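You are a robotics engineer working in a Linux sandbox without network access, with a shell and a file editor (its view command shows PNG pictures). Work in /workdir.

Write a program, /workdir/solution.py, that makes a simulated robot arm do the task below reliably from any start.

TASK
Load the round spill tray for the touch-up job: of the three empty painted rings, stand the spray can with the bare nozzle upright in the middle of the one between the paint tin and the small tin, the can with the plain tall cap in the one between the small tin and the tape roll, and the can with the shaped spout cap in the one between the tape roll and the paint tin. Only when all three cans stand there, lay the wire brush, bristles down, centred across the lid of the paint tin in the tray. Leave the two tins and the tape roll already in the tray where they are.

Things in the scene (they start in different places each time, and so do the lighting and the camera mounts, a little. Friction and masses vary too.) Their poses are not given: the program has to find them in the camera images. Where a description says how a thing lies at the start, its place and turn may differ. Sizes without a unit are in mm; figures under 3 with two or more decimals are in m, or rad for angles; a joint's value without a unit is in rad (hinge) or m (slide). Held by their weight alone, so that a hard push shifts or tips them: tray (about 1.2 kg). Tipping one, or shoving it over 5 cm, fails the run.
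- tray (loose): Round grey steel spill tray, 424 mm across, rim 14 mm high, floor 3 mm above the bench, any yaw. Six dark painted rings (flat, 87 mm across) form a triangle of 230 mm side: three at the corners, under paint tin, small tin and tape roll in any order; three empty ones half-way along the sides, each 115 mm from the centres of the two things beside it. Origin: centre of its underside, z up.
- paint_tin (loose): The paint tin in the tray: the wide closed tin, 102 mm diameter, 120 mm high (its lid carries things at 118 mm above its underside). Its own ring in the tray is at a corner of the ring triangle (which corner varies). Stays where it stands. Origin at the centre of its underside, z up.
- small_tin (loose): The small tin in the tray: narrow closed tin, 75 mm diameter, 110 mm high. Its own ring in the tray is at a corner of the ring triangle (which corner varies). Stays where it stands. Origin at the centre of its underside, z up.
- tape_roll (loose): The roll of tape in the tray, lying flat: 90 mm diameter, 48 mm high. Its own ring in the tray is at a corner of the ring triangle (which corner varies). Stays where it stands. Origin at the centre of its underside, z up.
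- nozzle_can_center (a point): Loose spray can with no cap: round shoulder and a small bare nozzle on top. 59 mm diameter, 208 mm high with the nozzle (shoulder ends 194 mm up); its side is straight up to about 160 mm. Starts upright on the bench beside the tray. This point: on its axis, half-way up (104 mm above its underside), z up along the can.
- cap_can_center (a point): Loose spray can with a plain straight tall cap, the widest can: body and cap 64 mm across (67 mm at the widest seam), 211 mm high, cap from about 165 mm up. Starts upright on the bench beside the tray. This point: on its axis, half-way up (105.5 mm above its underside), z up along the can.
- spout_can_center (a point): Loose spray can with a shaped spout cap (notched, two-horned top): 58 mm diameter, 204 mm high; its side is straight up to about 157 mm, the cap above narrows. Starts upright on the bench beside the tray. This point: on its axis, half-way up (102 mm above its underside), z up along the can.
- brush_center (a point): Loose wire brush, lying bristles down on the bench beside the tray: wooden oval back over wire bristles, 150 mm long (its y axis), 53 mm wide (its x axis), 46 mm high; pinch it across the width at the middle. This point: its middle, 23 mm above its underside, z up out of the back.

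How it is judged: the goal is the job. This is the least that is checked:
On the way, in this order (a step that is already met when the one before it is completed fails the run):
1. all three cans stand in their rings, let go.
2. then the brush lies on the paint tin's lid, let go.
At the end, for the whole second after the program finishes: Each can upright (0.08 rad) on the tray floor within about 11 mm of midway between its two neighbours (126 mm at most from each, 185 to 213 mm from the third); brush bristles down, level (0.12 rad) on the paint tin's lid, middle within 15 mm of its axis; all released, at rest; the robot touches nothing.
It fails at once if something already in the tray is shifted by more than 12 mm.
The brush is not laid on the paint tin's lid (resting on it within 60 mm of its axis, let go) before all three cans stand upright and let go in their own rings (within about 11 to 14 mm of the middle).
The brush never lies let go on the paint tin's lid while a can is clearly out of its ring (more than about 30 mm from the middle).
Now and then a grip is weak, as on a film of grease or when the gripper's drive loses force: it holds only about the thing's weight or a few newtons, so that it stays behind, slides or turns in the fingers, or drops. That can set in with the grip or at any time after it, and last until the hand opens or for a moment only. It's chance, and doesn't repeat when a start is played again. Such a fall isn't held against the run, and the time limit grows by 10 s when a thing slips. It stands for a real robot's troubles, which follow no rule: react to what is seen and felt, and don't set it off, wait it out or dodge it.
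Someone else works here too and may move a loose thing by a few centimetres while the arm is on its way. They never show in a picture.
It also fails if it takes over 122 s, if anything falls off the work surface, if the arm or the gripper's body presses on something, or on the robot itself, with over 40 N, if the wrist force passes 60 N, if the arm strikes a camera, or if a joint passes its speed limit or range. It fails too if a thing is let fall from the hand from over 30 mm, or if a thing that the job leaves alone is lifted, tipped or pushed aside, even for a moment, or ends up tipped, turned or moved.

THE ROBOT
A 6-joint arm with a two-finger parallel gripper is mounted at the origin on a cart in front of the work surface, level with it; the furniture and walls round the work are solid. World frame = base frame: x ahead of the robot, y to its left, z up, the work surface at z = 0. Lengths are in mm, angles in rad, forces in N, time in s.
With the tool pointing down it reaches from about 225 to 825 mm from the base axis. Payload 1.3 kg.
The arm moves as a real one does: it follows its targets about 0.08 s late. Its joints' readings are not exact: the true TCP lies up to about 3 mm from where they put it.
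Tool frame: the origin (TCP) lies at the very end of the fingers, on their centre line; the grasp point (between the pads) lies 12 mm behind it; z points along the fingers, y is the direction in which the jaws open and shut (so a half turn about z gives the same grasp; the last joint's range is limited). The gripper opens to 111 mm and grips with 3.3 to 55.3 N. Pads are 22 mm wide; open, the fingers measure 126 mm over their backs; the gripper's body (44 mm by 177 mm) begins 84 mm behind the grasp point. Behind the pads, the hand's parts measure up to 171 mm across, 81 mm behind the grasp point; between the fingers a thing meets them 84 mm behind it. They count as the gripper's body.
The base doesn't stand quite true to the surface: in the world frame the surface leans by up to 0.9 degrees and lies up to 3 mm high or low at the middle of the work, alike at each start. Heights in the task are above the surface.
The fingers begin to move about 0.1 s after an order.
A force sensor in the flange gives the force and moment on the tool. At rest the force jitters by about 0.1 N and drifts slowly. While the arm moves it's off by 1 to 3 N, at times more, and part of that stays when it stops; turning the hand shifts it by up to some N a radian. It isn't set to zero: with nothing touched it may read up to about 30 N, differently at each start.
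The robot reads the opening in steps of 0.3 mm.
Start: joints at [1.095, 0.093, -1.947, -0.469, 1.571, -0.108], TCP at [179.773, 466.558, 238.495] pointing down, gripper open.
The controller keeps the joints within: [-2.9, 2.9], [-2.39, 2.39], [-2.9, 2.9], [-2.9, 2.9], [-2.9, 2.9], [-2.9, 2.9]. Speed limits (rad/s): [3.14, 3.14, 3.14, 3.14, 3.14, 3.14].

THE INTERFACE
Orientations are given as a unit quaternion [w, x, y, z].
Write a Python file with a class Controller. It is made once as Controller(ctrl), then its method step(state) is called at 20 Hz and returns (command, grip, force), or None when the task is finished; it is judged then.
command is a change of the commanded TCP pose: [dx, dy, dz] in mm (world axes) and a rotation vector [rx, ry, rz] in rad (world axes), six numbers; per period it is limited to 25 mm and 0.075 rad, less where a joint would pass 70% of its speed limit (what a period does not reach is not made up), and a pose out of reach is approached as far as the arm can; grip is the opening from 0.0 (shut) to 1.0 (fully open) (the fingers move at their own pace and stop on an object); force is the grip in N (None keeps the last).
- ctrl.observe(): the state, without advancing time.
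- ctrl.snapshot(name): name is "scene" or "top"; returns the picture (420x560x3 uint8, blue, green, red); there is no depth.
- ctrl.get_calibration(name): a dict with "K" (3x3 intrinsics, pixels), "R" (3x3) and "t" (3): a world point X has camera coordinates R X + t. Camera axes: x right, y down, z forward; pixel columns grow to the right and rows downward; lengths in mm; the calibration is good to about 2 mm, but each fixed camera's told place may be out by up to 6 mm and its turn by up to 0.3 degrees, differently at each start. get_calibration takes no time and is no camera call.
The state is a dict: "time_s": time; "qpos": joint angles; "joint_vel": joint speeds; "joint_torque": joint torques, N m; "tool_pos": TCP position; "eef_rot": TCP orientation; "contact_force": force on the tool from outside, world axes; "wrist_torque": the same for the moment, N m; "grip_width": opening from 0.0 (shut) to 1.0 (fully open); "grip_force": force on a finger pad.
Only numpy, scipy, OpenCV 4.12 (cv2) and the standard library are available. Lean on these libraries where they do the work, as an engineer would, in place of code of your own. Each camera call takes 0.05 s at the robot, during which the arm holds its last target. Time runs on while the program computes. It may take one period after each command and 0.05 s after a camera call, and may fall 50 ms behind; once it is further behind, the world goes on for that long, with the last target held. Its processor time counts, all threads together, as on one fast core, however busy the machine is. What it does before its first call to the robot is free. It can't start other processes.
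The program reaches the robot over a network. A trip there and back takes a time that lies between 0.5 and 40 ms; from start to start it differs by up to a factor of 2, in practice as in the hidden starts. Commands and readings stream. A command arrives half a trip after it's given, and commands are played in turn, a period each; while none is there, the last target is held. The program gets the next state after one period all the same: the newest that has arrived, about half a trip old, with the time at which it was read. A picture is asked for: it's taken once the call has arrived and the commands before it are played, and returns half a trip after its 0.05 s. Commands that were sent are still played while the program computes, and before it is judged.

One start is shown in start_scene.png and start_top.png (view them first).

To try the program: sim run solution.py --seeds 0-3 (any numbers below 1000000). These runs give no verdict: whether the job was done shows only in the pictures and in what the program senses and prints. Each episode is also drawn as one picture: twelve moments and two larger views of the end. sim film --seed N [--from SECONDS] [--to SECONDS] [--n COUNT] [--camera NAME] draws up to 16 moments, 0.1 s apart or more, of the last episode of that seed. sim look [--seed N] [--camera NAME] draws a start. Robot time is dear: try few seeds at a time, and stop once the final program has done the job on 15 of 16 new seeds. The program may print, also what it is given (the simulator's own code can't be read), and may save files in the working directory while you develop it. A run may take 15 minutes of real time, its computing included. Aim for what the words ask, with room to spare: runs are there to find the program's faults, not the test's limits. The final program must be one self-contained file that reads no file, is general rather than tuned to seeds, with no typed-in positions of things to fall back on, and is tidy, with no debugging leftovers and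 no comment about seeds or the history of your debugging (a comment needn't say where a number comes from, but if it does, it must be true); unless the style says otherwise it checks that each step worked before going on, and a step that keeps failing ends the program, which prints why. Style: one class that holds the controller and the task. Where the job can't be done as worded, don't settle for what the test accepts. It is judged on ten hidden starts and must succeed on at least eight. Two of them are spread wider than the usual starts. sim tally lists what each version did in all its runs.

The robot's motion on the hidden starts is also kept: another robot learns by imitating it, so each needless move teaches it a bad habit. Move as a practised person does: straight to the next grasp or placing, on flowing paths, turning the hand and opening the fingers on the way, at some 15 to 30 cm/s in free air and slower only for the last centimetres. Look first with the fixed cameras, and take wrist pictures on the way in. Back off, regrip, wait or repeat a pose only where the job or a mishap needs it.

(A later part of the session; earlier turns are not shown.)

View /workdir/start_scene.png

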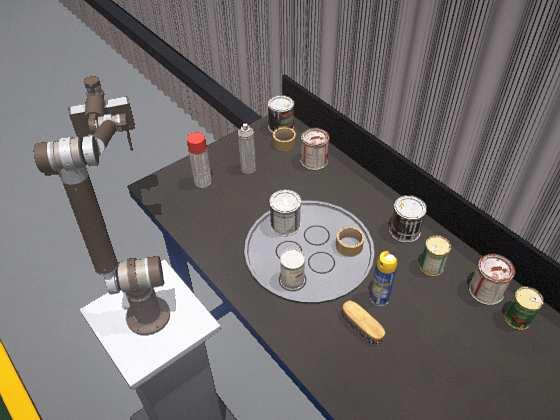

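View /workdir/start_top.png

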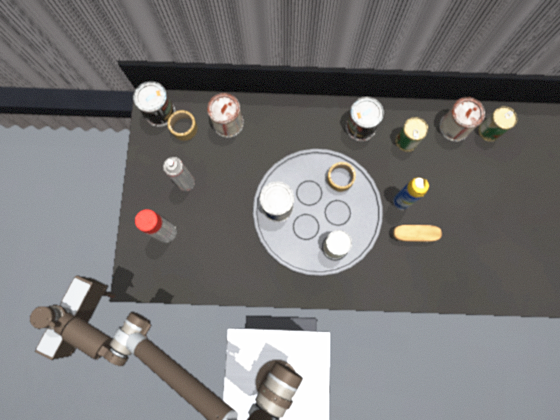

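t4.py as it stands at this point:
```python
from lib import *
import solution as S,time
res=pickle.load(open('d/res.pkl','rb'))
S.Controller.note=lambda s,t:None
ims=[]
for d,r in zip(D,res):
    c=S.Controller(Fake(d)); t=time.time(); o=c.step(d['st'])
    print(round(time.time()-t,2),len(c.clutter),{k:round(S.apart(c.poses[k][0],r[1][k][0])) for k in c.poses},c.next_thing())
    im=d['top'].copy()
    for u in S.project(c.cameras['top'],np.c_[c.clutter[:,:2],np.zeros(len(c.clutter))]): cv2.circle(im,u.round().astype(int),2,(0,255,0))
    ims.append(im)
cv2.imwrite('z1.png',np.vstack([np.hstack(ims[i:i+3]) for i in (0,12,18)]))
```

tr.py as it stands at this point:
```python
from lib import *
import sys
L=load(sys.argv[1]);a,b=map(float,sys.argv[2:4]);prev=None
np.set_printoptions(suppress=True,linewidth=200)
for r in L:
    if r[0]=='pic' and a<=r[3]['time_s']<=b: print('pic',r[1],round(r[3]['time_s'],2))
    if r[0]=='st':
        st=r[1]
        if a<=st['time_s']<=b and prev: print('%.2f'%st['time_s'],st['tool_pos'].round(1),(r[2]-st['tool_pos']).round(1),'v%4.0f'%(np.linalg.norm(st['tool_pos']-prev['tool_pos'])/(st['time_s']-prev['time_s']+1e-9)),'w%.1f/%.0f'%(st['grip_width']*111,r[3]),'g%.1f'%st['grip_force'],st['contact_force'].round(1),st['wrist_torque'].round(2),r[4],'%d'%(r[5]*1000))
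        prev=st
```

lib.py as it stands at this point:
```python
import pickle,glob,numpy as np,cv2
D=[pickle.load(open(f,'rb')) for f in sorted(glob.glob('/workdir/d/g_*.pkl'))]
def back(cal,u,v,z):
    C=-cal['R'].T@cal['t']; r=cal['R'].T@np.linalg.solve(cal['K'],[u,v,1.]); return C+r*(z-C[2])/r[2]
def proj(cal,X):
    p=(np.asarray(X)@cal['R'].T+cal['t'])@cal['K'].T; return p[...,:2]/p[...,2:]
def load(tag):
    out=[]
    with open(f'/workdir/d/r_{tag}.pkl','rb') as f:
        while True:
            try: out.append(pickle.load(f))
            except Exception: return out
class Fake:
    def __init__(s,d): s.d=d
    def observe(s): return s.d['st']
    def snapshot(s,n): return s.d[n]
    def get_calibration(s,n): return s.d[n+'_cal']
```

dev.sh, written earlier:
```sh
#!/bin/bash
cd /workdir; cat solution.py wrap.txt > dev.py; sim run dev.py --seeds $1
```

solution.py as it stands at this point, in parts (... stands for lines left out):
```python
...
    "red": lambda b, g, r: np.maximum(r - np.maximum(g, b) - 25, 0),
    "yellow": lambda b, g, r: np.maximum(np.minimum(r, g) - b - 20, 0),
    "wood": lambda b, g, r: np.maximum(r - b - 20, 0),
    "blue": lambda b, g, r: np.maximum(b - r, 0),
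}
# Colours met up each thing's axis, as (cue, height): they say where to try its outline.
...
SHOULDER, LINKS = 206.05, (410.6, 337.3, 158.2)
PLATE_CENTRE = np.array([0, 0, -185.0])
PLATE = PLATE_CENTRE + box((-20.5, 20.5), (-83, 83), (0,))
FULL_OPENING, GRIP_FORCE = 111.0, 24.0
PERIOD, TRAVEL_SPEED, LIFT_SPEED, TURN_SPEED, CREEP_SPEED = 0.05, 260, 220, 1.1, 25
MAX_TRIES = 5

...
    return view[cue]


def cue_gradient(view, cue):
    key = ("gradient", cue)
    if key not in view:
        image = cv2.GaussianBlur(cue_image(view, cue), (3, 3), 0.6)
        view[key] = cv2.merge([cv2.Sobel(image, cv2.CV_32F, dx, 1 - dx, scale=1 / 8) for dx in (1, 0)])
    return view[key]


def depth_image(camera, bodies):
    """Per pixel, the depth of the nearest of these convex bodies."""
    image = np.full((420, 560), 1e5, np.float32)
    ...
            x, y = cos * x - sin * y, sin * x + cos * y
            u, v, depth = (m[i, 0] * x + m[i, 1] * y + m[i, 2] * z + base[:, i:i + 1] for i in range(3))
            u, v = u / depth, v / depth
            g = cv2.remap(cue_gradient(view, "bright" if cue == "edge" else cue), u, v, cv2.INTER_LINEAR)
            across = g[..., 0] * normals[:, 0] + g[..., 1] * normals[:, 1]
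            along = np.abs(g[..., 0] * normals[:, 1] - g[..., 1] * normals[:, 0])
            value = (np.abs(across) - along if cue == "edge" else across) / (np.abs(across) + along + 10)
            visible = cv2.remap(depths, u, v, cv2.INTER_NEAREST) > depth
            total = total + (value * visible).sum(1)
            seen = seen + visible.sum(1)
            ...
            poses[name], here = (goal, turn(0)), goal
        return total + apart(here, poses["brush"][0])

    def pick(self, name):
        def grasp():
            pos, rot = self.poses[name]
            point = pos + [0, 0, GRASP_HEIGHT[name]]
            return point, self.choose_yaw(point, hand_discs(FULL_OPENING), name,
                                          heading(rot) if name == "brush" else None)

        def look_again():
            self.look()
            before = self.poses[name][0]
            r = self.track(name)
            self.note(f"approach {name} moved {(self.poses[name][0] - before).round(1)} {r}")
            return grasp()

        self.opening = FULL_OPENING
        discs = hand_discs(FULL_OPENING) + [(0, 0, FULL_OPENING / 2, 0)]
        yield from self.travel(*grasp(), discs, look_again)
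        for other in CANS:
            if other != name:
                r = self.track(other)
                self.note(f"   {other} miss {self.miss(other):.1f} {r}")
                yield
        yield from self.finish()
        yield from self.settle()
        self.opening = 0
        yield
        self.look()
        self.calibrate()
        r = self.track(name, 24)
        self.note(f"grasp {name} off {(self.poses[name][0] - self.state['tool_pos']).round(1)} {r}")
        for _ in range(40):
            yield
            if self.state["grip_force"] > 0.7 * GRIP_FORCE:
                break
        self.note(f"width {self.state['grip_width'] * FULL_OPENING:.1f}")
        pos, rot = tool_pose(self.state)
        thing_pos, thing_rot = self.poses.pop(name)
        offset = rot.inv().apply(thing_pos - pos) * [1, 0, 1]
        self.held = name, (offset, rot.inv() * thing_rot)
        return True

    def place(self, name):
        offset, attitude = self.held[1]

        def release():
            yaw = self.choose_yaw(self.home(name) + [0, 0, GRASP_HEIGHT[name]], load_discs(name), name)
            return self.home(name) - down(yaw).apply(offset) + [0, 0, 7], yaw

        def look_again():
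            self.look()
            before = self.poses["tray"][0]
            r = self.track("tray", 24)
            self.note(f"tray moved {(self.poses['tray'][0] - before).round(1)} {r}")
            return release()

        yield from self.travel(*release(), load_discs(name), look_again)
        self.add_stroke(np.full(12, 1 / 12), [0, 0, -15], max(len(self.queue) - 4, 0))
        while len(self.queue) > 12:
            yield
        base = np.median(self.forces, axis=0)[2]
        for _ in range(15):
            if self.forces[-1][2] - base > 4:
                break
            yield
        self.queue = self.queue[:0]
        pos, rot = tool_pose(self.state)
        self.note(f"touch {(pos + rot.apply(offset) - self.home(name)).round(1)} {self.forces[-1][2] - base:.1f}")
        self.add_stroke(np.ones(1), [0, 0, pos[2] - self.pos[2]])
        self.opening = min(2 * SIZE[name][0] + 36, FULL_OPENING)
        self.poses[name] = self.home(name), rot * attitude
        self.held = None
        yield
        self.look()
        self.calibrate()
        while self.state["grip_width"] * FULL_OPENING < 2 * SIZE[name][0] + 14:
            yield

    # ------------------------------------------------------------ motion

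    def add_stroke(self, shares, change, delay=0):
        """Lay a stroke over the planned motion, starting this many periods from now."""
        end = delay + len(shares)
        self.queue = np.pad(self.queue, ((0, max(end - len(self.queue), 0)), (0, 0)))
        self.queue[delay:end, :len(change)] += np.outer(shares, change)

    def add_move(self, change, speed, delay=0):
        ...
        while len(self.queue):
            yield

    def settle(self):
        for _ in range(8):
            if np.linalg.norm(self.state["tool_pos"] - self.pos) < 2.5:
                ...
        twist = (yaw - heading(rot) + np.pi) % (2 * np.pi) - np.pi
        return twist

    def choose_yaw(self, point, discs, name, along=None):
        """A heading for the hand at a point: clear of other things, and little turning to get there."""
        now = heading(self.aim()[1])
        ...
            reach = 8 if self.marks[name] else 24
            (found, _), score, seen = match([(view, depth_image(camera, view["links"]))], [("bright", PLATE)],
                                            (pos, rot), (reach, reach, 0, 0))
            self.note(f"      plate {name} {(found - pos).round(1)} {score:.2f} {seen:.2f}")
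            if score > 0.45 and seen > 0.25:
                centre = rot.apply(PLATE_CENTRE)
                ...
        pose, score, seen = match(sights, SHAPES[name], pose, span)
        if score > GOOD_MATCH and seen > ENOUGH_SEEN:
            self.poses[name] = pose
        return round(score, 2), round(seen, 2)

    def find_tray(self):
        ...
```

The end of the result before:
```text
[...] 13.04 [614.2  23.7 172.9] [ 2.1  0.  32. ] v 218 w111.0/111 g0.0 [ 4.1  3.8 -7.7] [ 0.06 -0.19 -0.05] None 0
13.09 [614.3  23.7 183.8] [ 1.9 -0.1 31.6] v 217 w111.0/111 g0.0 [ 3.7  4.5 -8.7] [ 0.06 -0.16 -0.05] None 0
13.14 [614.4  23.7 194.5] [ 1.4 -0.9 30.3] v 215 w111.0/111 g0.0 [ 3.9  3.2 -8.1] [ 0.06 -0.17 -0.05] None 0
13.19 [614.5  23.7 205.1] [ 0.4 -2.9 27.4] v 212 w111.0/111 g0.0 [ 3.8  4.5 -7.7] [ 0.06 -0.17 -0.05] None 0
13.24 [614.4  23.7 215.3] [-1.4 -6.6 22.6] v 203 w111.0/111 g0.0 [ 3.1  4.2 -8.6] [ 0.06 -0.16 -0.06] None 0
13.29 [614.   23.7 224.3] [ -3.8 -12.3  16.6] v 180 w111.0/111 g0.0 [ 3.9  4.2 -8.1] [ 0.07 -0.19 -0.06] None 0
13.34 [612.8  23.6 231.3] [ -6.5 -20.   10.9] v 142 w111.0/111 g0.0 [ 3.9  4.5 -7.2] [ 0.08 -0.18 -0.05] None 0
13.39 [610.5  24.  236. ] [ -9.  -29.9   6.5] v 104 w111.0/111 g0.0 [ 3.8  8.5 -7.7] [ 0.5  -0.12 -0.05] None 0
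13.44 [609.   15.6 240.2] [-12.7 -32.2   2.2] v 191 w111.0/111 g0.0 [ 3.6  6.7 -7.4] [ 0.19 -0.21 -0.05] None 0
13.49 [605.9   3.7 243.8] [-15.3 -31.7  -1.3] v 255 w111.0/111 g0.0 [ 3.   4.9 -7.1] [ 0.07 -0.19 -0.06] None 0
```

```bash
cd /workdir; python3 - <<'E'
s=open('solution.py').read()
a=s.index("    def pick(self, name):"); b=s.index("    # ------------------------------------------------------------ motion")
s=s[:a]+'''    def pick(self, name):
        """Take hold of a thing; False if it wasn't there to be taken."""
        def grasp():
            pos, rot = self.poses[name]
            point = pos + [0, 0, GRASP_HEIGHT[name]]
            return point, self.choose_yaw(point, hand_discs(FULL_OPENING), name,
                                          heading(rot) if name == "brush" else None)

        self.opening = FULL_OPENING
        point, yaw = grasp()
        hover = SIZE[name][1] - GRASP_HEIGHT[name] + 18
        self.plan_travel(point + [0, 0, hover], yaw, hand_discs(FULL_OPENING) + [(0, 0, FULL_OPENING / 2, 0)])
        yield from self.until_slow()
        self.look()
        before = self.poses[name][0]
        r = self.track(name)
        self.note(f"approach {name} moved {(self.poses[name][0] - before).round(1)} {r}")
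        self.plan_descent(*grasp(), LIFT_SPEED)
        for other in CANS:
            if other != name:
                yield
                r = self.track(other)
                self.note(f"   {other} miss {self.miss(other):.1f} {r}")
        yield from self.finish()
        self.opening = 0
        yield
        yield
        self.look()
        self.calibrate()
        r = self.track(name, 24)
        self.note(f"grasp {name} off {(self.poses[name][0] - self.state['tool_pos']).round(1)} {r}")
        yield
        self.track("tray", 8)
        for _ in range(20):
            yield
            if self.state["grip_force"] > 0.7 * GRIP_FORCE:
                break
        self.note(f"width {self.state['grip_width'] * FULL_OPENING:.1f}")
        pos, rot = tool_pose(self.state)
        thing_pos, thing_rot = self.poses.pop(name)
        offset = rot.inv().apply(thing_pos - pos) * [1, 0, 1]
        self.held = name, (offset, rot.inv() * thing_rot)
        return True

    def place(self, name):
        offset, attitude = self.held[1]
        yaw = self.choose_yaw(self.home(name) + [0, 0, GRASP_HEIGHT[name]], load_discs(name), name)

        def release():
            return self.home(name) - down(yaw).apply(offset)

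        self.plan_travel(release() + [0, 0, 28], yaw, load_discs(name), SIZE[name][1] - GRASP_HEIGHT[name] - 5)
        yield from self.until_slow()
        self.look()
        before = self.poses["tray"][0]
        r = self.track("tray", 8)
        self.note(f"tray moved {(self.poses['tray'][0] - before).round(1)} {r}")
        self.plan_descent(release() + [0, 0, 4], yaw, LIFT_SPEED / 2)
        self.add_stroke(stroke(9, 4), [0, 0, -9], len(self.queue) - 4)
        pos, rot = tool_pose(self.views[1]["state"])
        yield
        found, sc, seen = match(self.sights(name), SHAPES[name], (pos + rot.apply(offset), rot * attitude), (12, 12, 12, 0))
        self.note(f"in hand {(found[0] - pos - rot.apply(offset)).round(1)} {sc:.2f} {seen:.2f}")
        while len(self.queue) > 10:
            yield
        base = np.median(self.forces, axis=0)[2]
        for _ in range(14):
            if self.forces[-1][2] - base > 2.5 or self.state["tool_pos"][2] < release()[2] - 1.5:
                break
            yield
        self.queue = self.queue[:0]
        pos, rot = tool_pose(self.state)
        self.note(f"touch {(pos + rot.apply(offset) - self.home(name)).round(1)} {self.forces[-1][2] - base:.1f}")
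        self.add_stroke(np.ones(1), [0, 0, pos[2] - self.pos[2]])
        self.opening = min(2 * SIZE[name][0] + 36, FULL_OPENING)
        self.poses[name] = self.home(name), rot * attitude
        self.held = None
        yield
        self.look()
        self.calibrate()
        while self.state["grip_width"] * FULL_OPENING < 2 * SIZE[name][0] + 8:
            yield

'''+s[b:]
a=s.index("    def settle(self):"); b=s.index("    def choose_yaw")
s=s[:a]+'''    def until_slow(self):
        """Run the planned motion to where a picture, which holds the arm, doesn't jolt it."""
        while len(self.queue) and np.linalg.norm(self.queue[:, :3], axis=1).max() > LOOK_SPEED * PERIOD:
            yield

    def plan_travel(self, goal, yaw, discs, straight_up=0):
        """Plan lift, traverse and descent to the goal, overlapping as far as the obstacles allow."""
        start, start_yaw = self.pos, heading(self.rot)
        twist = (yaw - start_yaw + np.pi) % (2 * np.pi) - np.pi
        _, bow, need = route(start, goal, (start_yaw, start_yaw + twist), discs, self.obstacles(self.poses))
        need[:4] = np.maximum(need[:4], start[2] + straight_up)
        top = max(need.max() + 12, start[2], goal[2])
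        length = np.hypot(apart(start, goal), 2.5 * np.linalg.norm(bow))
        across = stroke(max(length / TRAVEL_SPEED, abs(twist) / TURN_SPEED) / PERIOD, 10)
        s = np.cumsum(across)
        need = np.interp(s, np.linspace(0, 1, len(need)), need)
        swept = length + 90 * abs(twist)
        need[(s * swept < 4) | ((1 - s) * swept < 4)] = -np.inf
        up, fall = (stroke((top - z) / LIFT_SPEED / PERIOD) for z in (start[2], goal[2]))
        rising = start[2] + (top - start[2]) * np.cumsum(up)
        falling = top + (goal[2] - top) * np.cumsum(fall)
        ticks = np.arange(len(s))
        wait = max(int((np.searchsorted(rising, need) - ticks)[need > start[2]].max(initial=0)), 0)
        descent = wait + int((ticks + 1 - np.searchsorted(-falling, -need))[need > goal[2]].max(initial=0))
        descent = max(descent, len(up) - 4, wait + len(s) - len(fall) + 1)
        self.add_stroke(up, [0, 0, top - start[2]])
        self.add_stroke(across, np.r_[goal[:2] - start[:2], 0, 0, 0, twist], wait)
        self.add_stroke(np.diff(4 * s * (1 - s), prepend=0), bow, wait)
        self.add_stroke(fall, [0, 0, goal[2] - top], descent)

    def plan_descent(self, goal, yaw, speed):
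        """Plan the last stretch down; a large sideways correction is made first."""
        pos, rot = self.aim()
        twist = (yaw - heading(rot) + np.pi / 2) % np.pi - np.pi / 2
        self.add_move(np.r_[goal[:2] - pos[:2], 0, 0, 0, twist], TRAVEL_SPEED / 2)
        far = apart(goal, pos) + 60 * abs(twist) > 12
        self.add_move([0, 0, goal[2] - pos[2]], speed, max(len(self.queue) - 6, 0) if far else 0)

'''+s[b:]
s=s.replace("CREEP_SPEED = 0.05, 260, 220, 1.1, 25","LOOK_SPEED = 0.05, 260, 220, 1.1, 60").replace("111.0, 24.0","111.0, 20.0")
s=s.replace('''        image = cv2.GaussianBlur(cue_image(view, cue), (3, 3), 0.6)
''','''        image = cv2.GaussianBlur(cue_image(view, cue), (3, 3), 0.6)
''')
s=s.replace('''            g = cv2.remap(cue_gradient(view, "bright" if cue == "edge" else cue), u, v, cv2.INTER_LINEAR)
            across = g[..., 0] * normals[:, 0] + g[..., 1] * normals[:, 1]
            along = np.abs(g[..., 0] * normals[:, 1] - g[..., 1] * normals[:, 0])
            value = (np.abs(across) - along if cue == "edge" else across) / (np.abs(across) + along + 10)
''','''            if cue == "edge":
                across, along = np.hypot(*(slopes(view, c, u, v, normals) for c in ("bright", "warm")))
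                value = (across - along) / (across + along + 10)
            else:
                across, along = slopes(view, cue, u, v, normals)
                value = across / (np.abs(across) + np.abs(along) + 10)
''')
a=s.index("def cue_gradient"); b=s.index("def depth_image")
s=s[:a]+'''def slopes(view, cue, u, v, normals):
    """The cue's slopes across and along an outline at the pixels (u, v)."""
    key = ("gradient", cue)
    if key not in view:
        image = cv2.GaussianBlur(cue_image(view, cue), (3, 3), 0.6)
        view[key] = cv2.merge([cv2.Sobel(image, cv2.CV_32F, dx, 1 - dx, scale=1 / 8) for dx in (1, 0)])
    gu, gv = cv2.split(cv2.remap(view[key], u, v, cv2.INTER_LINEAR))
    return gu * normals[:, 0] + gv * normals[:, 1], gu * normals[:, 1] - gv * normals[:, 0]


'''+s[b:]
s=s.replace('''    "blue": lambda''','''    "warm": lambda b, g, r: 1.5 * (r - b),
    "blue": lambda''')
s=s.replace("return round(score, 2), round(seen, 2)","return f'{score:.2f} {seen:.2f}'")
s=s.replace('''self.note(f"      plate''','''0 and self.note(f"      plate''')
open('solution.py','w').write(s)
E
python3 t4.py | head -3; ./dev.sh 2-7
```

```text
0.27 64 {'tray': 0, 'paint': 0, 'small': 2, 'tape': 0, 'cap': 1, 'spout': 1, 'nozzle': 0, 'brush': 0} cap
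0.24 66 {'tray': 1, 'paint': 0, 'small': 2, 'tape': 0, 'cap': 0, 'spout': 0, 'nozzle': 0, 'brush': 0} nozzle
0.23 54 {'tray': 0, 'paint': 0, 'small': 1, 'tape': 0, 'cap': 0, 'spout': 0, 'nozzle': 0, 'brush': 1} spout
seed 2: ran (42.93 s, 0.41 s of it while the program computed)
  peaks (forces smoothed over 0.04 s; joint_speed as a share of its limit): {'wrist_N': 5.69, 'joint_speed': 0.44}; upsets: ['nozzle_can was moved 19 mm at 9.4 s']
  printed:
    log 505899
      1.8 s: approach spout moved [-0.1 -0.1  0. ] 0.47 0.82
      2.0 s:    nozzle miss 443.1 0.52 1.00
      2.0 s:    cap miss 356.1 0.61 1.00
      2.8 s: grasp spout off [  -1.     2.  -124.6] 0.46 0.56
      3.2 s: width 57.3
      5.7 s: tray moved [-0.1  0.2  0. ] 0.60 0.63
      5.9 s: in hand [-7.8 -3.2  8.7] 0.46 0.36
      6.6 s: touch [ 0.2 -0.3  0.1] 6.8
      8.9 s: approach nozzle moved [3.  2.6 0. ] 0.48 0.66
      9.1 s:    cap miss 355.7 0.63 1.00
      9.1 s:    spout miss 3.2 0.44 0.61
     10.0 s: grasp nozzle off [  18.3   -9.  -127.4] 0.43 0.42
     10.4 s: width 57.6
     13.1 s: tray moved [ 0.3 -0.   0. ] 0.60 0.53
     13.2 s: in hand [ -3.4 -13.1  -7.3] 0.20 0.28
     14.1 s: touch [ 2.3 -2.6  0.1] 5.1
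     16.5 s: approach cap moved [ 0.1 -0.9  0. ] 0.60 0.58
     16.6 s:    nozzle miss 19.9 0.32 0.63
     16.7 s:    spout miss 3.4 0.43 0.77
     17.5 s: grasp cap off [  -1.2    0.3 -131.6] 0.50 0.36
     17.9 s: width 63.8
     20.3 s: tray moved [0.4 0.3 0. ] 0.60 0.49
     20.5 s: in hand [3.9 0.8 0.3] 0.40 0.32
     21.2 s: touch [ 0.1 -0.4  0.1] 2.8
     23.0 s: approach nozzle moved [0.2 1.9 0. ] 0.40 0.31
     23.2 s:    cap miss 2.1 0.51 0.62
     23.2 s:    spout miss 4.2 0.44 0.85
     24.0 s: grasp nozzle off [  -3.3    1.2 -128.9] 0.30 0.18
     24.4 s: width 56.0
     26.6 s: tray moved [-0.  -0.1  0. ] 0.59 0.47
     26.7 s: in hand [6.3 0.3 5.1] 0.30 0.25
     27.5 s: touch [ 1.9  0.6 -0.2] 4.5
     30.1 s: approach brush moved [0.7 1.4 0. ] 0.54 0.62
     30.3 s:    nozzle miss 8.0 0.35 0.89
     30.3 s:    cap miss 1.5 0.55 0.98
     30.4 s:    spout miss 3.9 0.44 1.00
     30.9 s: grasp brush off [ -3.3  -0.  -21.2] 0.50 0.53
     31.3 s: width 49.2
     34.0 s: tray moved [-0.1  0.   0. ] 0.61 0.55
     34.1 s: in hand [ 1.1 -2.9  5.9] 0.50 0.43
     34.8 s: touch [ 0.1 -0.1  0.2] 3.7
     37.0 s: approach nozzle moved [2.2 6.1 0. ] 0.38 0.32
     37.1 s:    cap miss 2.3 0.50 0.58
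     37.2 s:    spout miss 3.8 0.43 0.87
     38.0 s: grasp nozzle off [  -4.9   -2.  -129.6] 0.26 0.19
     38.4 s: width 55.7
     40.5 s: tray moved [-0.1 -0.1  0. ] 0.59 0.46
     40.7 s: in hand [ 9.2  0.8 -4.8] 0.25 0.22
     41.4 s: touch [ 1.3 -0.6  1.3] 3.3
    Done: nozzle 0.0 mm, cap 2.0 mm, spout 4.2 mm, brush 4.3 mm
seed 3: ran (32.77 s, 0.43 s of it while the program computed)
  peaks (forces smoothed over 0.04 s; joint_speed as a share of its limit): {'wrist_N': 5.11, 'joint_speed': 0.38}; upsets: ['nozzle_can was moved 25 mm at 8.4 s']
  printed:
    log 503513
      2.0 s: approach spout moved [-0.1 -0.4  0. ] 0.46 0.75
      2.2 s:    nozzle miss 304.1 0.49 1.00
      2.2 s:    cap miss 543.2 0.60 1.00
      3.0 s: grasp spout off [  -1.9    1.3 -124.5] 0.44 0.56
      3.4 s: width 57.0
      5.8 s: tray moved [0.1 0.4 0. ] 0.60 0.69
      5.9 s: in hand [0.4 3.2 5.7] 0.42 0.23
      6.7 s: touch [ 1.9 -0.8  0. ] 3.7
      9.2 s: approach nozzle moved [-14.2  24.7   0. ] 0.31 0.77
      9.3 s:    cap miss 542.0 0.61 0.78
      9.4 s:    spout miss 3.9 0.44 0.64
     10.6 s: grasp nozzle off [   2.    -0.2 -127.8] 0.36 0.39
     11.0 s: width 56.3
     12.9 s: tray moved [0.2 0.4 0. ] 0.60 0.55
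     13.0 s: in hand [  5.4  10.7 -13.2] 0.27 0.27
     13.7 s: touch [ 0.2 -0.   0.1] 4.7
     16.5 s: approach cap moved [ 2.1 -1.7  0. ] 0.53 0.51
     16.6 s:    nozzle miss 1.8 0.34 0.76
     16.7 s:    spout miss 5.1 0.44 0.83
     17.5 s: grasp cap off [  -1.9   -0.3 -131.9] 0.48 0.32
     17.9 s: width 63.4
     21.4 s: tray moved [0.2 0.1 0. ] 0.63 0.58
     21.6 s: in hand [-2.5 -2.4  1.3] 0.43 0.26
     22.2 s: touch [0.2 0.  0.2] 4.2
     25.0 s: approach brush moved [-1.1  0.1  0. ] 0.53 0.63
     25.2 s:    nozzle miss 2.6 0.38 1.00
     25.2 s:    cap miss 1.0 0.55 0.90
     25.3 s:    spout miss 4.3 0.45 0.88
     25.8 s: grasp brush off [ -1.7   1.2 -20.5] 0.50 0.44
     26.2 s: width 49.2
     29.4 s: tray moved [-0.1 -0.1  0. ] 0.60 0.55
     29.6 s: in hand [ 0.4 -2.5  5.9] 0.48 0.40
     30.3 s: touch [ 0.2 -0.2  0.3] 3.0
    Done: nozzle 2.5 mm, cap 0.7 mm, spout 5.9 mm, brush 3.2 mm
seed 4: ran (30.54 s, 0.35 s of it while the program computed)
  peaks (forces smoothed over 0.04 s; joint_speed as a share of its limit): {'wrist_N': 5.34, 'joint_speed': 0.38}
  printed:
    log 523572
      1.5 s: approach cap moved [-0.1 -0.6  0. ] 0.48 0.73
      1.6 s:    nozzle miss 335.3 0.38 1.00
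      1.7 s:    spout miss 475.8 0.41 0.80
      2.5 s: grasp cap off [   0.6    1.2 -130.7] 0.41 0.50
      2.9 s: width 64.1
      5.5 s: tray moved [0.8 0.1 0. ] 0.61 0.58
      5.6 s: in hand [0.4 1.3 0.1] 0.43 0.35
      6.3 s: touch [ 0.3 -0.1  0.2] 4.5
      8.8 s: approach spout moved [1.4 1.4 0. ] 0.40 0.64
      9.0 s:    nozzle miss 335.1 0.41 1.00
      9.1 s:    cap miss 0.9 0.55 1.00
      9.9 s: grasp spout off [  -1.6    5.6 -125.4] 0.36 0.49
     10.3 s: width 57.0
     13.0 s: tray moved [ 0.2 -0.2  0. ] 0.61 0.51
     13.1 s: in hand [-2.6 -4.2  7.8] 0.38 0.34
     13.8 s: touch [0.2 0.1 0.1] 4.0
     15.8 s: approach nozzle moved [ 2.  -0.7  0. ] 0.28 0.56
     16.0 s:    cap miss 2.3 0.58 0.65
     16.0 s:    spout miss 4.0 0.40 0.73
     16.9 s: grasp nozzle off [-1.100e+00  1.000e-01 -1.279e+02] 0.30 0.42
     17.3 s: width 56.3
     19.7 s: tray moved [0.6 0.  0. ] 0.63 0.48
     19.9 s: in hand [-4.3 12.1 12.2] 0.22 0.24
     20.6 s: touch [ 1.3 -0.2 -0. ] 4.5
     23.8 s: approach brush moved [6.3 1.1 0. ] 0.54 0.51
     23.9 s:    nozzle miss 5.3 0.26 0.86
     24.0 s:    cap miss 3.0 0.58 0.89
     24.0 s:    spout miss 4.6 0.42 0.97
     24.6 s: grasp brush off [ -1.    2.  -21.4] 0.53 0.46
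     25.0 s: width 49.2
     27.1 s: tray moved [ 0.1 -0.1  0. ] 0.62 0.48
     27.3 s: in hand [ 2.2 -1.8  2.2] 0.51 0.42
     28.0 s: touch [ 0.9 -0.8  0.1] 4.0
    Done: nozzle 3.9 mm, cap 3.7 mm, spout 3.4 mm, brush 2.7 mm
seed 5: ran (30.4 s, 0.36 s of it while the program computed)
  peaks (forces smoothed over 0.04 s; joint_speed as a share of its limit): {'wrist_N': 6.51, 'joint_speed': 0.4}
  printed:
    log 511960
      1.4 s: approach spout moved [ 0.8 -0.8  0. ] 0.37 0.78
      1.6 s:    nozzle miss 336.0 0.41 0.85
      1.6 s:    cap miss 438.6 0.47 1.00
      2.4 s: grasp spout off [ 1.000e-01  1.500e+00 -1.246e+02] 0.38 0.47
      2.8 s: width 56.0
      4.6 s: tray moved [0.2 0.1 0. ] 0.61 0.75
      4.8 s: in hand [-3.3 -3.3 11.4] 0.35 0.39
      5.5 s: touch [ 0.5 -1.1  0.1] 5.2
      7.5 s: approach nozzle moved [0.9 1.6 0. ] 0.29 0.68
      7.6 s:    cap miss 436.9 0.53 1.00
      7.7 s:    spout miss 0.7 0.43 1.00
      8.5 s: grasp nozzle off [  -2.4    1.4 -128.8] 0.26 0.47
      8.9 s: width 56.0
     11.4 s: tray moved [0.4 0.2 0. ] 0.60 0.58
     11.5 s: in hand [-0.8 -0.2  3.7] 0.31 0.38
     12.2 s: touch [ 0.3 -0.2  0.2] 5.3
     15.3 s: approach cap moved [0.5 0.  0. ] 0.53 0.60
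     15.5 s:    nozzle miss 2.2 0.34 0.89
     15.6 s:    spout miss 1.9 0.43 0.93
     16.4 s: grasp cap off [-8.00e-01 -1.00e-01 -1.31e+02] 0.46 0.36
     16.8 s: width 62.5
     19.2 s: tray moved [0.4 0.2 0. ] 0.60 0.51
     19.4 s: in hand [-4.  -4.   7.4] 0.37 0.38
     20.1 s: touch [1.5 0.1 0.1] 3.2
     22.8 s: approach brush moved [4.  1.5 0. ] 0.52 0.45
     23.0 s:    nozzle miss 2.2 0.36 0.83
     23.0 s:    cap miss 1.1 0.57 0.83
     23.1 s:    spout miss 2.3 0.42 0.73
     23.6 s: grasp brush off [ -1.2   1.8 -21.4] 0.51 0.40
     24.0 s: width 49.5
     27.0 s: tray moved [0.1 0.  0. ] 0.62 0.54
     27.1 s: in hand [0.8 3.7 3.9] 0.50 0.45
     27.9 s: touch [ 0.7 -0.1  0. ] 3.3
    Done: nozzle 2.2 mm, cap 1.5 mm, spout 0.4 mm, brush 3.2 mm
seed 6: ran (31.44 s, 0.39 s of it while the program computed)
  peaks (forces smoothed over 0.04 s; joint_speed as a share of its limit): {'wrist_N': 6.03, 'joint_speed': 0.29}
  printed:
    log 498068
      1.9 s: approach spout moved [-0.5 -0.3  0. ] 0.47 0.65
      2.0 s:    nozzle miss 284.3 0.50 0.95
      2.1 s:    cap miss 416.0 0.57 1.00
      2.9 s: grasp spout off [  -1.1    1.9 -125.8] 0.47 0.47
      3.3 s: width 56.6
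      5.7 s: tray moved [-0.4 -0.   0. ] 0.60 0.65
      5.8 s: in hand [ 4.3 -2.9  4.3] 0.41 0.43
      6.6 s: touch [1.1 1.  0.3] 2.6
      8.7 s: approach nozzle moved [-1.3  0.5  0. ] 0.42 0.56
      8.8 s:    cap miss 415.3 0.56 1.00
      8.9 s:    spout miss 4.9 0.40 1.00
      9.7 s: grasp nozzle off [  -0.3    0.3 -128.7] 0.40 0.44
     10.1 s: width 56.3
     12.4 s: tray moved [0.  0.1 0. ] 0.62 0.67
     12.6 s: in hand [0.4 0.7 4.4] 0.32 0.31
     13.3 s: touch [2.2 0.7 1.9] 5.2
     16.3 s: approach cap moved [-0.8 -0.9  0. ] 0.56 0.60
     16.4 s:    nozzle miss 2.5 0.29 0.85
     16.5 s:    spout miss 5.2 0.39 0.93
     17.3 s: grasp cap off [  -0.9    0.5 -131.5] 0.48 0.44
     17.7 s: width 64.1
     20.0 s: tray moved [0.2 0.5 0. ] 0.60 0.56
     20.2 s: in hand [ 2.7  5.  -2.8] 0.40 0.28
     20.9 s: touch [ 0.2 -0.1  0.2] 5.6
     23.6 s: approach brush moved [-0.1  3.6  0. ] 0.55 0.52
     23.7 s:    nozzle miss 1.3 0.30 0.88
     23.8 s:    cap miss 1.4 0.51 1.00
     23.8 s:    spout miss 4.8 0.37 0.80
     24.3 s: grasp brush off [ -0.8   1.3 -21.5] 0.55 0.49
     24.8 s: width 49.2
     28.0 s: tray moved [ 0.  -0.1  0. ] 0.58 0.56
     28.1 s: in hand [4.5 4.8 1. ] 0.50 0.36
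     28.9 s: touch [1.3 0.5 0. ] 3.6
    Done: nozzle 1.8 mm, cap 2.0 mm, spout 4.8 mm, brush 3.7 mm
seed 7: ran (30.37 s, 0.47 s of it while the program computed)
  peaks (forces smoothed over 0.04 s; joint_speed as a share of its limit): {'wrist_N': 6.09, 'joint_speed': 0.43}
  printed:
    log 499989
      2.6 s: approach nozzle moved [-2.8 -3.2  0. ] 0.34 0.63
      2.7 s:    cap miss 346.3 0.47 1.00
      2.8 s:    spout miss 301.9 0.37 0.57
      3.8 s: grasp nozzle off [   1.8    2.5 -129.2] 0.31 0.31
      4.2 s: width 56.3
      5.8 s: tray moved [-0.5  0.1  0. ] 0.60 0.70
      6.0 s: in hand [ 2.6  5.4 -1.8] 0.34 0.32
      6.7 s: touch [ 1.3 -0.4  0.1] 3.1
      8.7 s: approach spout moved [2.9 2.3 0. ] 0.37 0.55
      8.8 s:    nozzle miss 2.1 0.40 1.00
      8.9 s:    cap miss 345.3 0.54 1.00
      9.7 s: grasp spout off [  -3.5    2.6 -125.4] 0.33 0.33
     10.1 s: width 56.3
     12.5 s: tray moved [-0.5  0.2  0. ] 0.62 0.56
     12.7 s: in hand [ 6.4 14.7 14.7] 0.10 0.39
     13.4 s: touch [ 0.2 -0.1 -1.9] 0.7
     16.3 s: approach cap moved [-0.4 -0.3  0. ] 0.50 0.70
     16.4 s:    nozzle miss 1.3 0.36 0.77
     16.5 s:    spout miss 0.0 0.11 0.64
     17.3 s: grasp cap off [  -0.2    0.9 -131.7] 0.47 0.47
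     17.7 s: width 62.8
     19.8 s: tray moved [-0.4  0.2  0. ] 0.61 0.56
     20.0 s: in hand [ 3.6  3.4 -4.5] 0.39 0.31
     20.7 s: touch [ 0.1 -0.3  0.1] 6.5
     23.1 s: approach brush moved [0.6 2.1 0. ] 0.53 0.51
     23.2 s:    nozzle miss 1.5 0.39 0.83
     23.3 s:    cap miss 0.4 0.57 0.85
     23.3 s:    spout miss 0.9 0.11 0.69
     23.8 s: grasp brush off [ -0.1  -0.8 -20.3] 0.53 0.52
     24.3 s: width 49.2
     26.9 s: tray moved [-0.3  0.2  0. ] 0.63 0.58
     27.1 s: in hand [4.2 3.5 3.2] 0.51 0.46
     27.8 s: touch [ 1.1 -0.   0. ] 4.7
    Done: nozzle 1.7 mm, cap 0.2 mm, spout 1.3 mm, brush 5.8 mm
seed 2 drawn, picture: /workdir/pics/film_36_2.png
seed 3 drawn, picture: /workdir/pics/film_36_3.png
seed 4 drawn, picture: /workdir/pics/film_36_4.png
seed 5 drawn, picture: /workdir/pics/film_36_5.png
seed 6 drawn, picture: /workdir/pics/film_36_6.png
seed 7 drawn, picture: /workdir/pics/film_36_7.png
6 run
```

View /workdir/pics/film_36_7.png

```bash
cd /workdir; python3 tr.py 499989 9.9 13.6; cat > t5.py <<'E'
from lib import *
import solution as S
S.Controller.note=lambda s,t:None
def ctl(L):
    P=[r for r in L if r[0]=='pic']; cal=L[0][1]
    c=S.Controller(Fake({'st':P[0][3],'top':P[0][2],'scene':P[1][2],'top_cal':cal['top'],'scene_cal':cal['scene']})); c.step(P[0][3]); return c,P
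def setviews(c,P,i):
    c.views=[]
    for _,n,im,st in P[i:i+2]:
        v={'name':n,'camera':c.cameras[n],'picture':im,'state':st,'channels':cv2.split(im.astype(np.float32))}
        v['links'],v['hand']=S.robot_bodies(st); c.views.append(v)
if __name__=='__main__':
  for tag in (521269,488589):
    L=load(tag); c,P=ctl(L)
    for i in range(4,len(P),4): setviews(c,P,i); c.calibrate()
    sts=sorted([r[1] for r in L if r[0]=='st']+[p[3] for p in P],key=lambda s:s['time_s'])
    T=[s['time_s'] for s in sts];X=np.array([s['tool_pos'] for s in sts])
    for i in range(2,len(P)-2,4):
      setviews(c,P,i)
      for v in c.views:
        pos,rot=S.tool_pose(v['state'])
        (f,_),sc,seen=S.match([(v,S.depth_image(v['camera'],v['links']))],[('bright',S.PLATE)],(pos,rot),(28,28,0,0))
        t=v['state']['time_s']
        print(v['name'],(f-pos).round(1)[:2],round(sc,2),[(np.array([np.interp(t-d,T,X[:,k]) for k in range(2)])-pos[:2]).round(1) for d in(.05,.1)])
E
python3 t5.py
```

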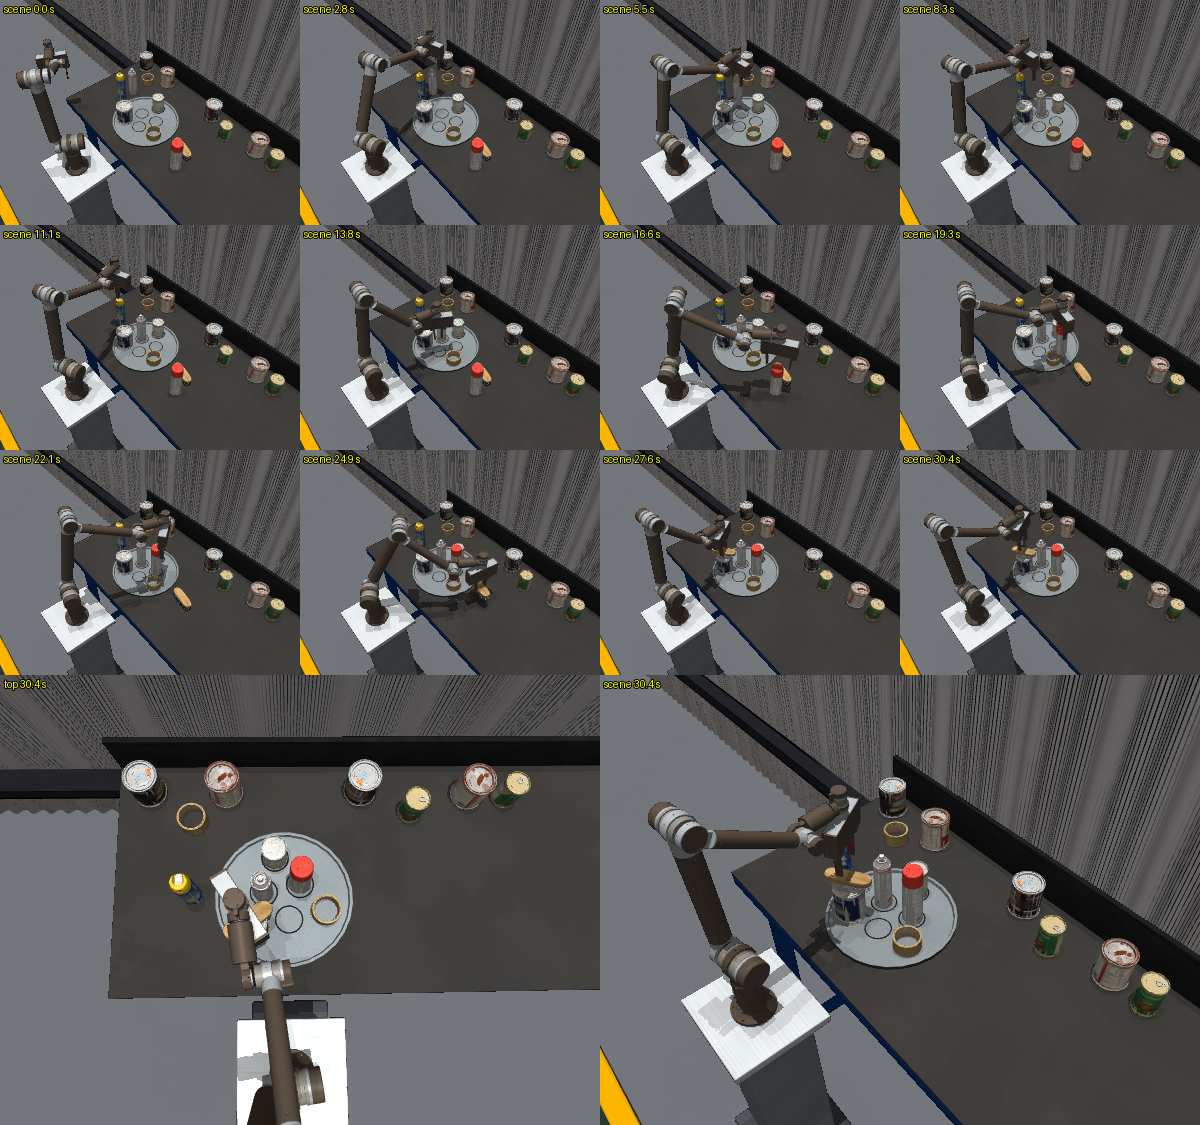

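```text
9.90 [527.6 297.6 120.7] [-1.   0.5 -0.7] v   9 w84.8/0 g0.0 [ 1.3 -7.7  0. ] [-0.18 -0.01 -0.09] None 0
9.95 [527.3 297.8 120.5] [-0.7  0.2 -0.5] v   8 w76.7/0 g0.0 [ 1.3 -7.5  0.4] [-0.18 -0.02 -0.08] None 0
10.00 [527.1 298.  120.4] [-0.5  0.1 -0.4] v   6 w68.9/0 g0.0 [ 1.1 -7.1  0.1] [-0.18 -0.02 -0.07] None 0
10.05 [527.4 297.1 120.4] [-0.8  1.  -0.4] v  19 w60.8/0 g0.5 [ 1.8 -8.8  0.6] [-0.48 -0.1  -0.07] None 0
10.10 [527.1 298.2 120.4] [-0.5 -0.1 -0.2] v  23 w56.3/0 g20.0 [-0.9 -7.5  3. ] [-0.25  0.15 -0.07] spout 0
10.15 [526.8 298.5 120.5] [-0.2 -0.5  1. ] v  10 w56.3/0 g20.0 [ 0.6 -7.6 -0.2] [-0.18 -0.05 -0.08] spout 0
10.20 [526.7 298.8 120.5] [-0.1 -0.7  3.9] v   5 w56.3/0 g20.0 [ 0.9 -7.6 -0.7] [-0.25 -0.09 -0.07] spout 0
10.25 [526.8 298.7 120.5] [-0.2 -0.6  9.2] v   3 w56.3/0 g20.0 [ 1.2 -7.  -0.2] [-0.16 -0.09 -0.08] spout 0
10.30 [526.1 297.9 120.1] [ 0.5  0.2 17.1] v  22 w55.3/0 g13.2 [ 2.1 -7.1  1.2] [-0.11 -0.14 -0.07] spout 0
10.35 [522.8 297.2 119.5] [ 3.8  0.9 26.9] v  69 w55.3/0 g8.7 [ 1.1 -7.  -2.7] [-0.14 -0.11 -0.09] spout 0
10.40 [520.3 297.3 122.5] [ 6.4  0.8 34.1] v  79 w55.3/0 g8.4 [-0.1 -8.1 -2.3] [-0.2   0.01 -0.07] spout 0
10.45 [520.5 297.2 130.4] [ 6.1  0.8 36.7] v 158 w55.7/0 g8.3 [ 1.3 -7.  -1.8] [-0.16 -0.03 -0.06] spout 0
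10.50 [521.6 297.5 140.9] [ 4.9  0.5 36.6] v 211 w55.7/0 g8.3 [ 1.4 -8.  -0.8] [-0.18 -0.05 -0.08] spout 0
10.55 [522.3 297.5 151.8] [ 3.6 -0.3 36.2] v 218 w54.4/0 g8.5 [ 0.6 -8.1  1.3] [-0.19  0.   -0.07] spout 0
10.60 [522.6 298.  162.8] [ 1.8 -2.5 35.6] v 221 w53.7/0 g8.2 [ 0.9 -7.7 -0.5] [-0.18 -0.04 -0.08] spout 0
10.65 [522.5 298.  173.8] [-0.9 -5.8 35.1] v 220 w50.8/0 g8.3 [ 0.5 -6.4  2.3] [-0.18 -0.04 -0.08] spout 0
10.70 [521.9 297.8 185.7] [ -4.5 -10.8  33.7] v 238 w47.3/0 g8.3 [ 0.2 -6.6  1.6] [-0.16 -0.07 -0.09] spout 0
10.75 [519.2 297.5 196.8] [ -7.3 -17.4  33.1] v 229 w44.0/0 g8.3 [ 0.9 -6.5  1.7] [-0.05 -0.09 -0.09] spout 0
10.80 [514.7 293.8 206.6] [ -9.3 -22.4  33.8] v 227 w30.1/0 g0.0 [ 0.2 -6.8 -0.5] [-0.17 -0.05 -0.07] spout 0
10.85 [509.8 290.  217. ] [-11.3 -28.3  33.6] v 244 w14.2/0 g0.0 [ 1.2 -6.2 -0.6] [-0.15 -0.09 -0.08] spout 0
10.90 [504.2 285.7 230.1] [-12.6 -34.5  29.7] v 297 w4.9/0 g0.0 [ 1.2 -6.4  0.1] [-0.15 -0.05 -0.08] spout 0
10.95 [498.2 277.7 242.1] [-13.1 -37.3  25.2] v 312 w1.6/0 g0.0 [ 1.7 -6.3 -1. ] [-0.14 -0.02 -0.06] spout 0
11.00 [492.3 266.4 252.1] [-13.4 -36.9  20.4] v 324 w0.6/0 g0.0 [ 3.  -5.3 -0.2] [-0.16 -0.03 -0.07] spout 0
11.05 [486.6 254.3 260.8] [-13.3 -35.8  14.7] v 319 w0.3/0 g0.0 [ 1.3 -5.6  0.2] [-0.18 -0.01 -0.07] spout 0
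11.10 [481.1 242.4 267.8] [-13.  -35.    8.9] v 298 w0.3/0 g0.0 [ 1.2 -6.6 -0.7] [-0.23 -0.03 -0.05] spout 0
11.15 [475.3 231.9 272.4] [-11.9 -35.8   4.6] v 258 w0.3/0 g0.0 [ 0.6 -6.4 -0.2] [-0.16 -0.01 -0.05] spout 0
11.20 [469.8 220.8 274.7] [-10.7 -36.    2.3] v 252 w0.3/0 g0.0 [-0.1 -6.1  1.3] [-0.16 -0.01 -0.06] spout 0
11.25 [464.7 209.4 275.4] [ -9.5 -36.2   1.6] v 249 w0.3/0 g0.0 [-0.2 -6.6  1. ] [-0.16 -0.01 -0.06] spout 0
11.30 [460.1 197.9 275.4] [ -8.3 -36.3   1.6] v 249 w0.3/0 g0.0 [ 0.7 -6.2 -0.2] [-0.15 -0.02 -0.05] spout 0
11.35 [455.9 186.3 275.2] [ -7.1 -36.4   1.8] v 246 w0.3/0 g0.0 [ 1.3 -5.9  0.2] [-0.16 -0.02 -0.06] spout 0
11.40 [452.3 174.7 275.2] [ -6.  -36.6   1.9] v 244 w0.3/0 g0.0 [ 0.8 -5.5 -0.7] [-0.16 -0.01 -0.05] spout 0
11.45 [449.3 162.9 275.2] [ -5.  -36.9   1.8] v 243 w0.3/0 g0.0 [ 1.4 -5.9  0. ] [-0.14 -0.02 -0.04] spout 0
11.50 [446.7 151.1 275.3] [ -4.  -37.1   1.7] v 242 w0.3/0 g0.0 [ 1.5 -5.5 -0.4] [-0.15 -0.02 -0.04] spout 0
11.55 [444.7 139.1 275.5] [ -3.2 -37.4   1.5] v 242 w0.3/0 g0.0 [ 0.3 -6.1  0.4] [-0.14 -0.01 -0.03] spout 0
11.60 [443.2 127.1 275.6] [ -2.4 -37.7   1.4] v 243 w0.3/0 g0.0 [ 1.8 -6.   0.3] [-0.14 -0.02 -0.04] spout 0
11.65 [442.1 114.9 275.8] [ -1.5 -38.    1.2] v 245 w0.3/0 g0.0 [ 1.7 -4.4 -0.3] [-0.13 -0.02 -0.03] spout 0
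11.70 [441.3 102.6 275.9] [ -0.5 -38.3   0.9] v 247 w0.3/0 g0.0 [ 1.  -5.1  0.4] [-0.14 -0.02 -0.02] spout 0
11.75 [440.9  90.1 275.9] [  0.4 -38.4  -0.4] v 249 w0.3/0 g0.0 [ 0.6 -6.1  0.1] [-0.12 -0.01 -0.02] spout 0
11.80 [441.1  77.6 275.8] [  1.2 -37.8  -3.2] v 251 w0.3/0 g0.0 [ 0.5 -5.9 -0.4] [-0.12  0.   -0.01] spout 0
11.85 [441.3  65.  274.9] [  2.2 -35.9  -7.6] v 252 w0.3/0 g0.0 [ 1.8 -4.6 -0.4] [-0.13 -0.02 -0.01] spout 0
11.90 [441.9  52.3 272.6] [  2.8 -32.1 -12.7] v 258 w0.3/0 g0.0 [ 1.  -3.5  0.8] [-0.17 -0.05 -0.02] spout 0
11.95 [442.7  40.6 269.8] [  3.1 -26.9 -19.1] v 242 w0.3/0 g0.0 [ 1.5 -4.4 -0.1] [-0.13  0.05  0.  ] spout 0
12.00 [444.9  28.6 265.9] [  1.6 -19.2 -25.4] v 255 w0.3/0 g0.0 [ 1.1 -4.8  1.2] [-0.14 -0.03 -0.  ] spout 0
12.05 [446.   18.7 258.2] [  0.9 -11.5 -28.1] v 252 w0.3/0 g0.0 [ 0.5 -7.   0.9] [-0.39 -0.01 -0.  ] spout 0
12.10 [446.2  15.  248.2] [  0.8  -8.7 -28.5] v 214 w0.3/0 g0.0 [ 1.7 -4.3 -0.4] [-0.12 -0.02 -0.01] spout 0
12.15 [446.7  10.8 237.9] [  0.4  -4.7 -28.6] v 223 w0.3/0 g0.0 [ 1.  -5.6  0.2] [-0.18 -0.01 -0.  ] spout 0
12.20 [447.    9.1 227.5] [  0.   -3.  -28.7] v 210 w0.3/0 g0.0 [ 1.8 -4.9  0. ] [-0.16 -0.03 -0.01] spout 0
12.25 [447.2   9.1 217.1] [ -0.1  -2.9 -28.7] v 209 w0.3/0 g0.0 [ 1.8 -4.8  0.7] [-0.12 -0.01 -0.01] spout 0
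12.30 [447.3   8.4 206.6] [ -0.2  -2.3 -28.4] v 210 w0.3/0 g0.0 [ 1.2 -5.   0.2] [-0.15 -0.01  0.  ] spout 0
12.35 [447.3   8.5 196.2] [ -0.2  -2.3 -27.1] v 208 w0.3/0 g0.0 [ 1.3 -5.1  0.1] [-0.12 -0.01 -0.01] spout 0
12.40 [447.3   8.5 185.9] [ -0.2  -2.4 -24.3] v 206 w0.3/0 g0.0 [ 0.9 -4.5 -0.2] [-0.12 -0.01 -0.  ] spout 0
12.45 [447.1   8.4 176. ] [ -0.   -2.3 -19.7] v 196 w0.3/0 g0.0 [ 0.9 -5.5  0.5] [-0.14 -0.01 -0.01] spout 0
pic top 12.55
pic scene 12.6
12.50 [446.8   8.5 167.5] [  0.3  -2.3 -14.2] v 171 w0.3/0 g0.0 [ 0.2 -4.6 -0.4] [-0.12 -0.02 -0.01] spout 43
12.65 [447.3   8.5 158. ] [-0.2 -2.4 -6.5] v  63 w0.3/0 g0.0 [ 1.3 -3.7  0.6] [-0.1  -0.01 -0.01] spout 26
12.70 [448.6   8.2 157.3] [-1.7 -1.9 -7.5] v  31 w0.3/0 g0.0 [ 1.6 -4.6  1.4] [-0.12 -0.07 -0.01] spout 0
12.75 [447.6   7.8 154.2] [-0.8 -1.4 -6.8] v  66 w0.3/0 g0.0 [ 1.5 -4.6 -0.1] [-0.12 -0.01 -0.01] spout 0
12.80 [447.1   7.5 151.7] [-0.4 -0.9 -7.7] v  52 w0.3/0 g0.0 [ 1.4 -5.1 -0.3] [-0.13 -0.   -0.01] spout 0
12.85 [447.4   7.2 149.8] [-0.8 -0.6 -9.9] v  39 w0.3/0 g0.0 [ 1.4 -4.3 -0.2] [-0.13 -0.03 -0.01] spout 0
12.90 [447.5   7.1 146.8] [ -1.   -0.4 -11. ] v  59 w0.3/0 g0.0 [ 1.  -4.4  1.1] [-0.12 -0.01 -0.01] spout 0
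12.95 [447.1   7.  142.6] [ -0.6  -0.3 -10.3] v  83 w0.3/0 g0.0 [ 0.8 -4.4  0.4] [-0.12 -0.01 -0.01] spout 0
13.00 [446.7   6.9 138.2] [-0.1 -0.2 -8.4] v  89 w0.3/0 g0.0 [ 1.7 -4.7 -0.2] [-0.13 -0.02 -0.01] spout 0
13.05 [446.3   6.8 134.2] [ 0.2 -0.1 -6.2] v  81 w0.3/0 g0.0 [ 1.2 -4.6 -0.4] [-0.12 -0.01 -0.01] spout 0
13.10 [446.2   6.8 131. ] [ 0.3 -0.1 -4.5] v  63 w0.3/0 g0.0 [ 1.  -4.9 -0.1] [-0.13 -0.   -0.  ] spout 0
13.15 [446.3   6.7 128.8] [ 0.3  0.  -3.4] v  45 w0.3/0 g0.0 [ 1.1 -4.6 -0.1] [-0.12 -0.02 -0.  ] spout 0
13.20 [446.4   6.6 127.2] [ 0.1  0.1 -2.8] v  32 w0.3/0 g0.0 [ 1.6 -5.1 -0.2] [-0.12 -0.03 -0.01] spout 0
13.25 [446.5   6.6 125.9] [ 0.   0.1 -2.5] v  25 w0.3/0 g0.0 [ 1.5 -4.6 -0.2] [-0.12 -0.02 -0.01] spout 0
13.30 [446.6   6.6 124.9] [-0.1  0.1 -2.5] v  20 w0.3/0 g0.0 [ 1.8 -5.   0.4] [-0.13 -0.02 -0.01] spout 0
13.35 [446.6   6.6 124. ] [-0.1  0.1 -2.6] v  19 w0.3/0 g0.0 [ 1.4 -5.   0.3] [-0.13 -0.01 -0.01] spout 0
13.40 [446.7   6.6 123. ] [-0.1  0.1 -2.6] v  20 w0.3/0 g0.0 [ 1.  -5.1  0.1] [-0.13 -0.02 -0.  ] spout 0
13.45 [446.6   6.6 122. ] [-0.1  0.1  0. ] v  20 w0.3/94 g0.0 [ 1.5 -5.   0.6] [-0.12 -0.01 -0.  ] None 0
pic top 13.55
13.50 [446.5   6.6 121. ] [0.1 0.1 1. ] v  20 w0.3/94 g0.0 [ 1.7 -4.7  0.1] [-0.12 -0.03 -0.01] None 27
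top [-7.6  9.9] 0.64 [array([-8.6,  9.2]), array([-17.4,  18.2])]
scene [-4.8  7.2] 0.59 [array([-7.7,  8.8]), array([-16.1,  18. ])]
top [-6.5 11.8] 0.54 [array([-5.3, 11.4]), array([-10.8,  22.8])]
scene [-3.3 10.6] 0.56 [array([-2.6, 11.3]), array([-8. , 22.7])]
top [-0.8 13.8] 0.57 [array([-0.7, 12.4]), array([-1.5, 24.8])]
scene [ 0.9 10.6] 0.62 [array([ 2.3, 10.9]), array([ 1.6, 23.2])]
top [ -1.1 -13.1] 0.51 [array([  0.4, -12.6]), array([  0.5, -25.1])]
scene [ -3.9 -13.6] 0.62 [array([ -0.6, -12.3]), array([ -0.2, -24.8])]
top [ 5.5 11.5] 0.55 [array([ 5.5, 11.4]), array([12. , 22.2])]
scene [ 5.  10.1] 0.6 [array([ 6.8, 11. ]), array([12.3, 22.4])]
top [ -6.  -12.9] 0.54 [array([ -4.5, -11.4]), array([ -8.3, -23.2])]
scene [-3.1 -7.8] 0.6 [array([ -2.7, -12.1]), array([ -7.2, -23.5])]
top [-1.9 -9.9] 0.51 [array([ -1.5, -10.1]), array([ -3.2, -20.3])]
scene [-2.3 -7.5] 0.55 [array([ 1.2, -9.6]), array([ -0.3, -19.7])]
top [-0.9 11.4] 0.47 [array([-2.2, 12.5]), array([-4.4, 25. ])]
scene [-2.5  8. ] 0.56 [array([-0.7, 11.6]), array([-2.9, 24.1])]
top [-10.1   7.2] 0.66 [array([-10.4,   7.2]), array([-21. ,  14.3])]
scene [-7.4  6.5] 0.6 [array([-8.3,  8.7]), array([-18.4,  16.1])]
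top [-5.4 11.1] 0.55 [array([-5.8, 11.5]), array([-11.7,  22.9])]
scene [-1.2 10.7] 0.61 [array([-3. , 11.7]), array([-8.8, 23.2])]
top [4.3 8.8] 0.57 [array([5.1, 8.9]), array([10.3, 17.8])]
scene [5.4 6.6] 0.62 [array([4.9, 8.9]), array([10. , 17.8])]
top [ -4.5 -12.1] 0.65 [array([ -3.6, -12. ]), array([ -7.5, -23.7])]
scene [ -4.8 -10.1] 0.63 [array([ -3.4, -12.1]), array([ -7., -24.])]
top [-1.2 12.5] 0.68 [array([-0.9, 12.4]), array([-1.8, 24.8])]
scene [1.6 8.8] 0.61 [array([2.7, 9.7]), array([ 1.8, 22. ])]
top [ -3.6 -14. ] 0.61 [array([ -1.9, -12.1]), array([ -3.3, -24.5])]
scene [ -4.6 -13.9] 0.66 [array([ -1.9, -12. ]), array([ -3.7, -24.1])]
top [  2.6 -12.8] 0.54 [array([  1.9, -12.8]), array([  4. , -25.5])]
scene [  2.  -13.1] 0.65 [array([  2.9, -12.9]), array([  4.8, -25.6])]
top [ 2.9 13.6] 0.56 [array([ 1.7, 12.9]), array([ 3.7, 25.7])]
scene [-1.8  5. ] 0.61 [array([0.4, 6.7]), array([ 2.1, 19.6])]
```

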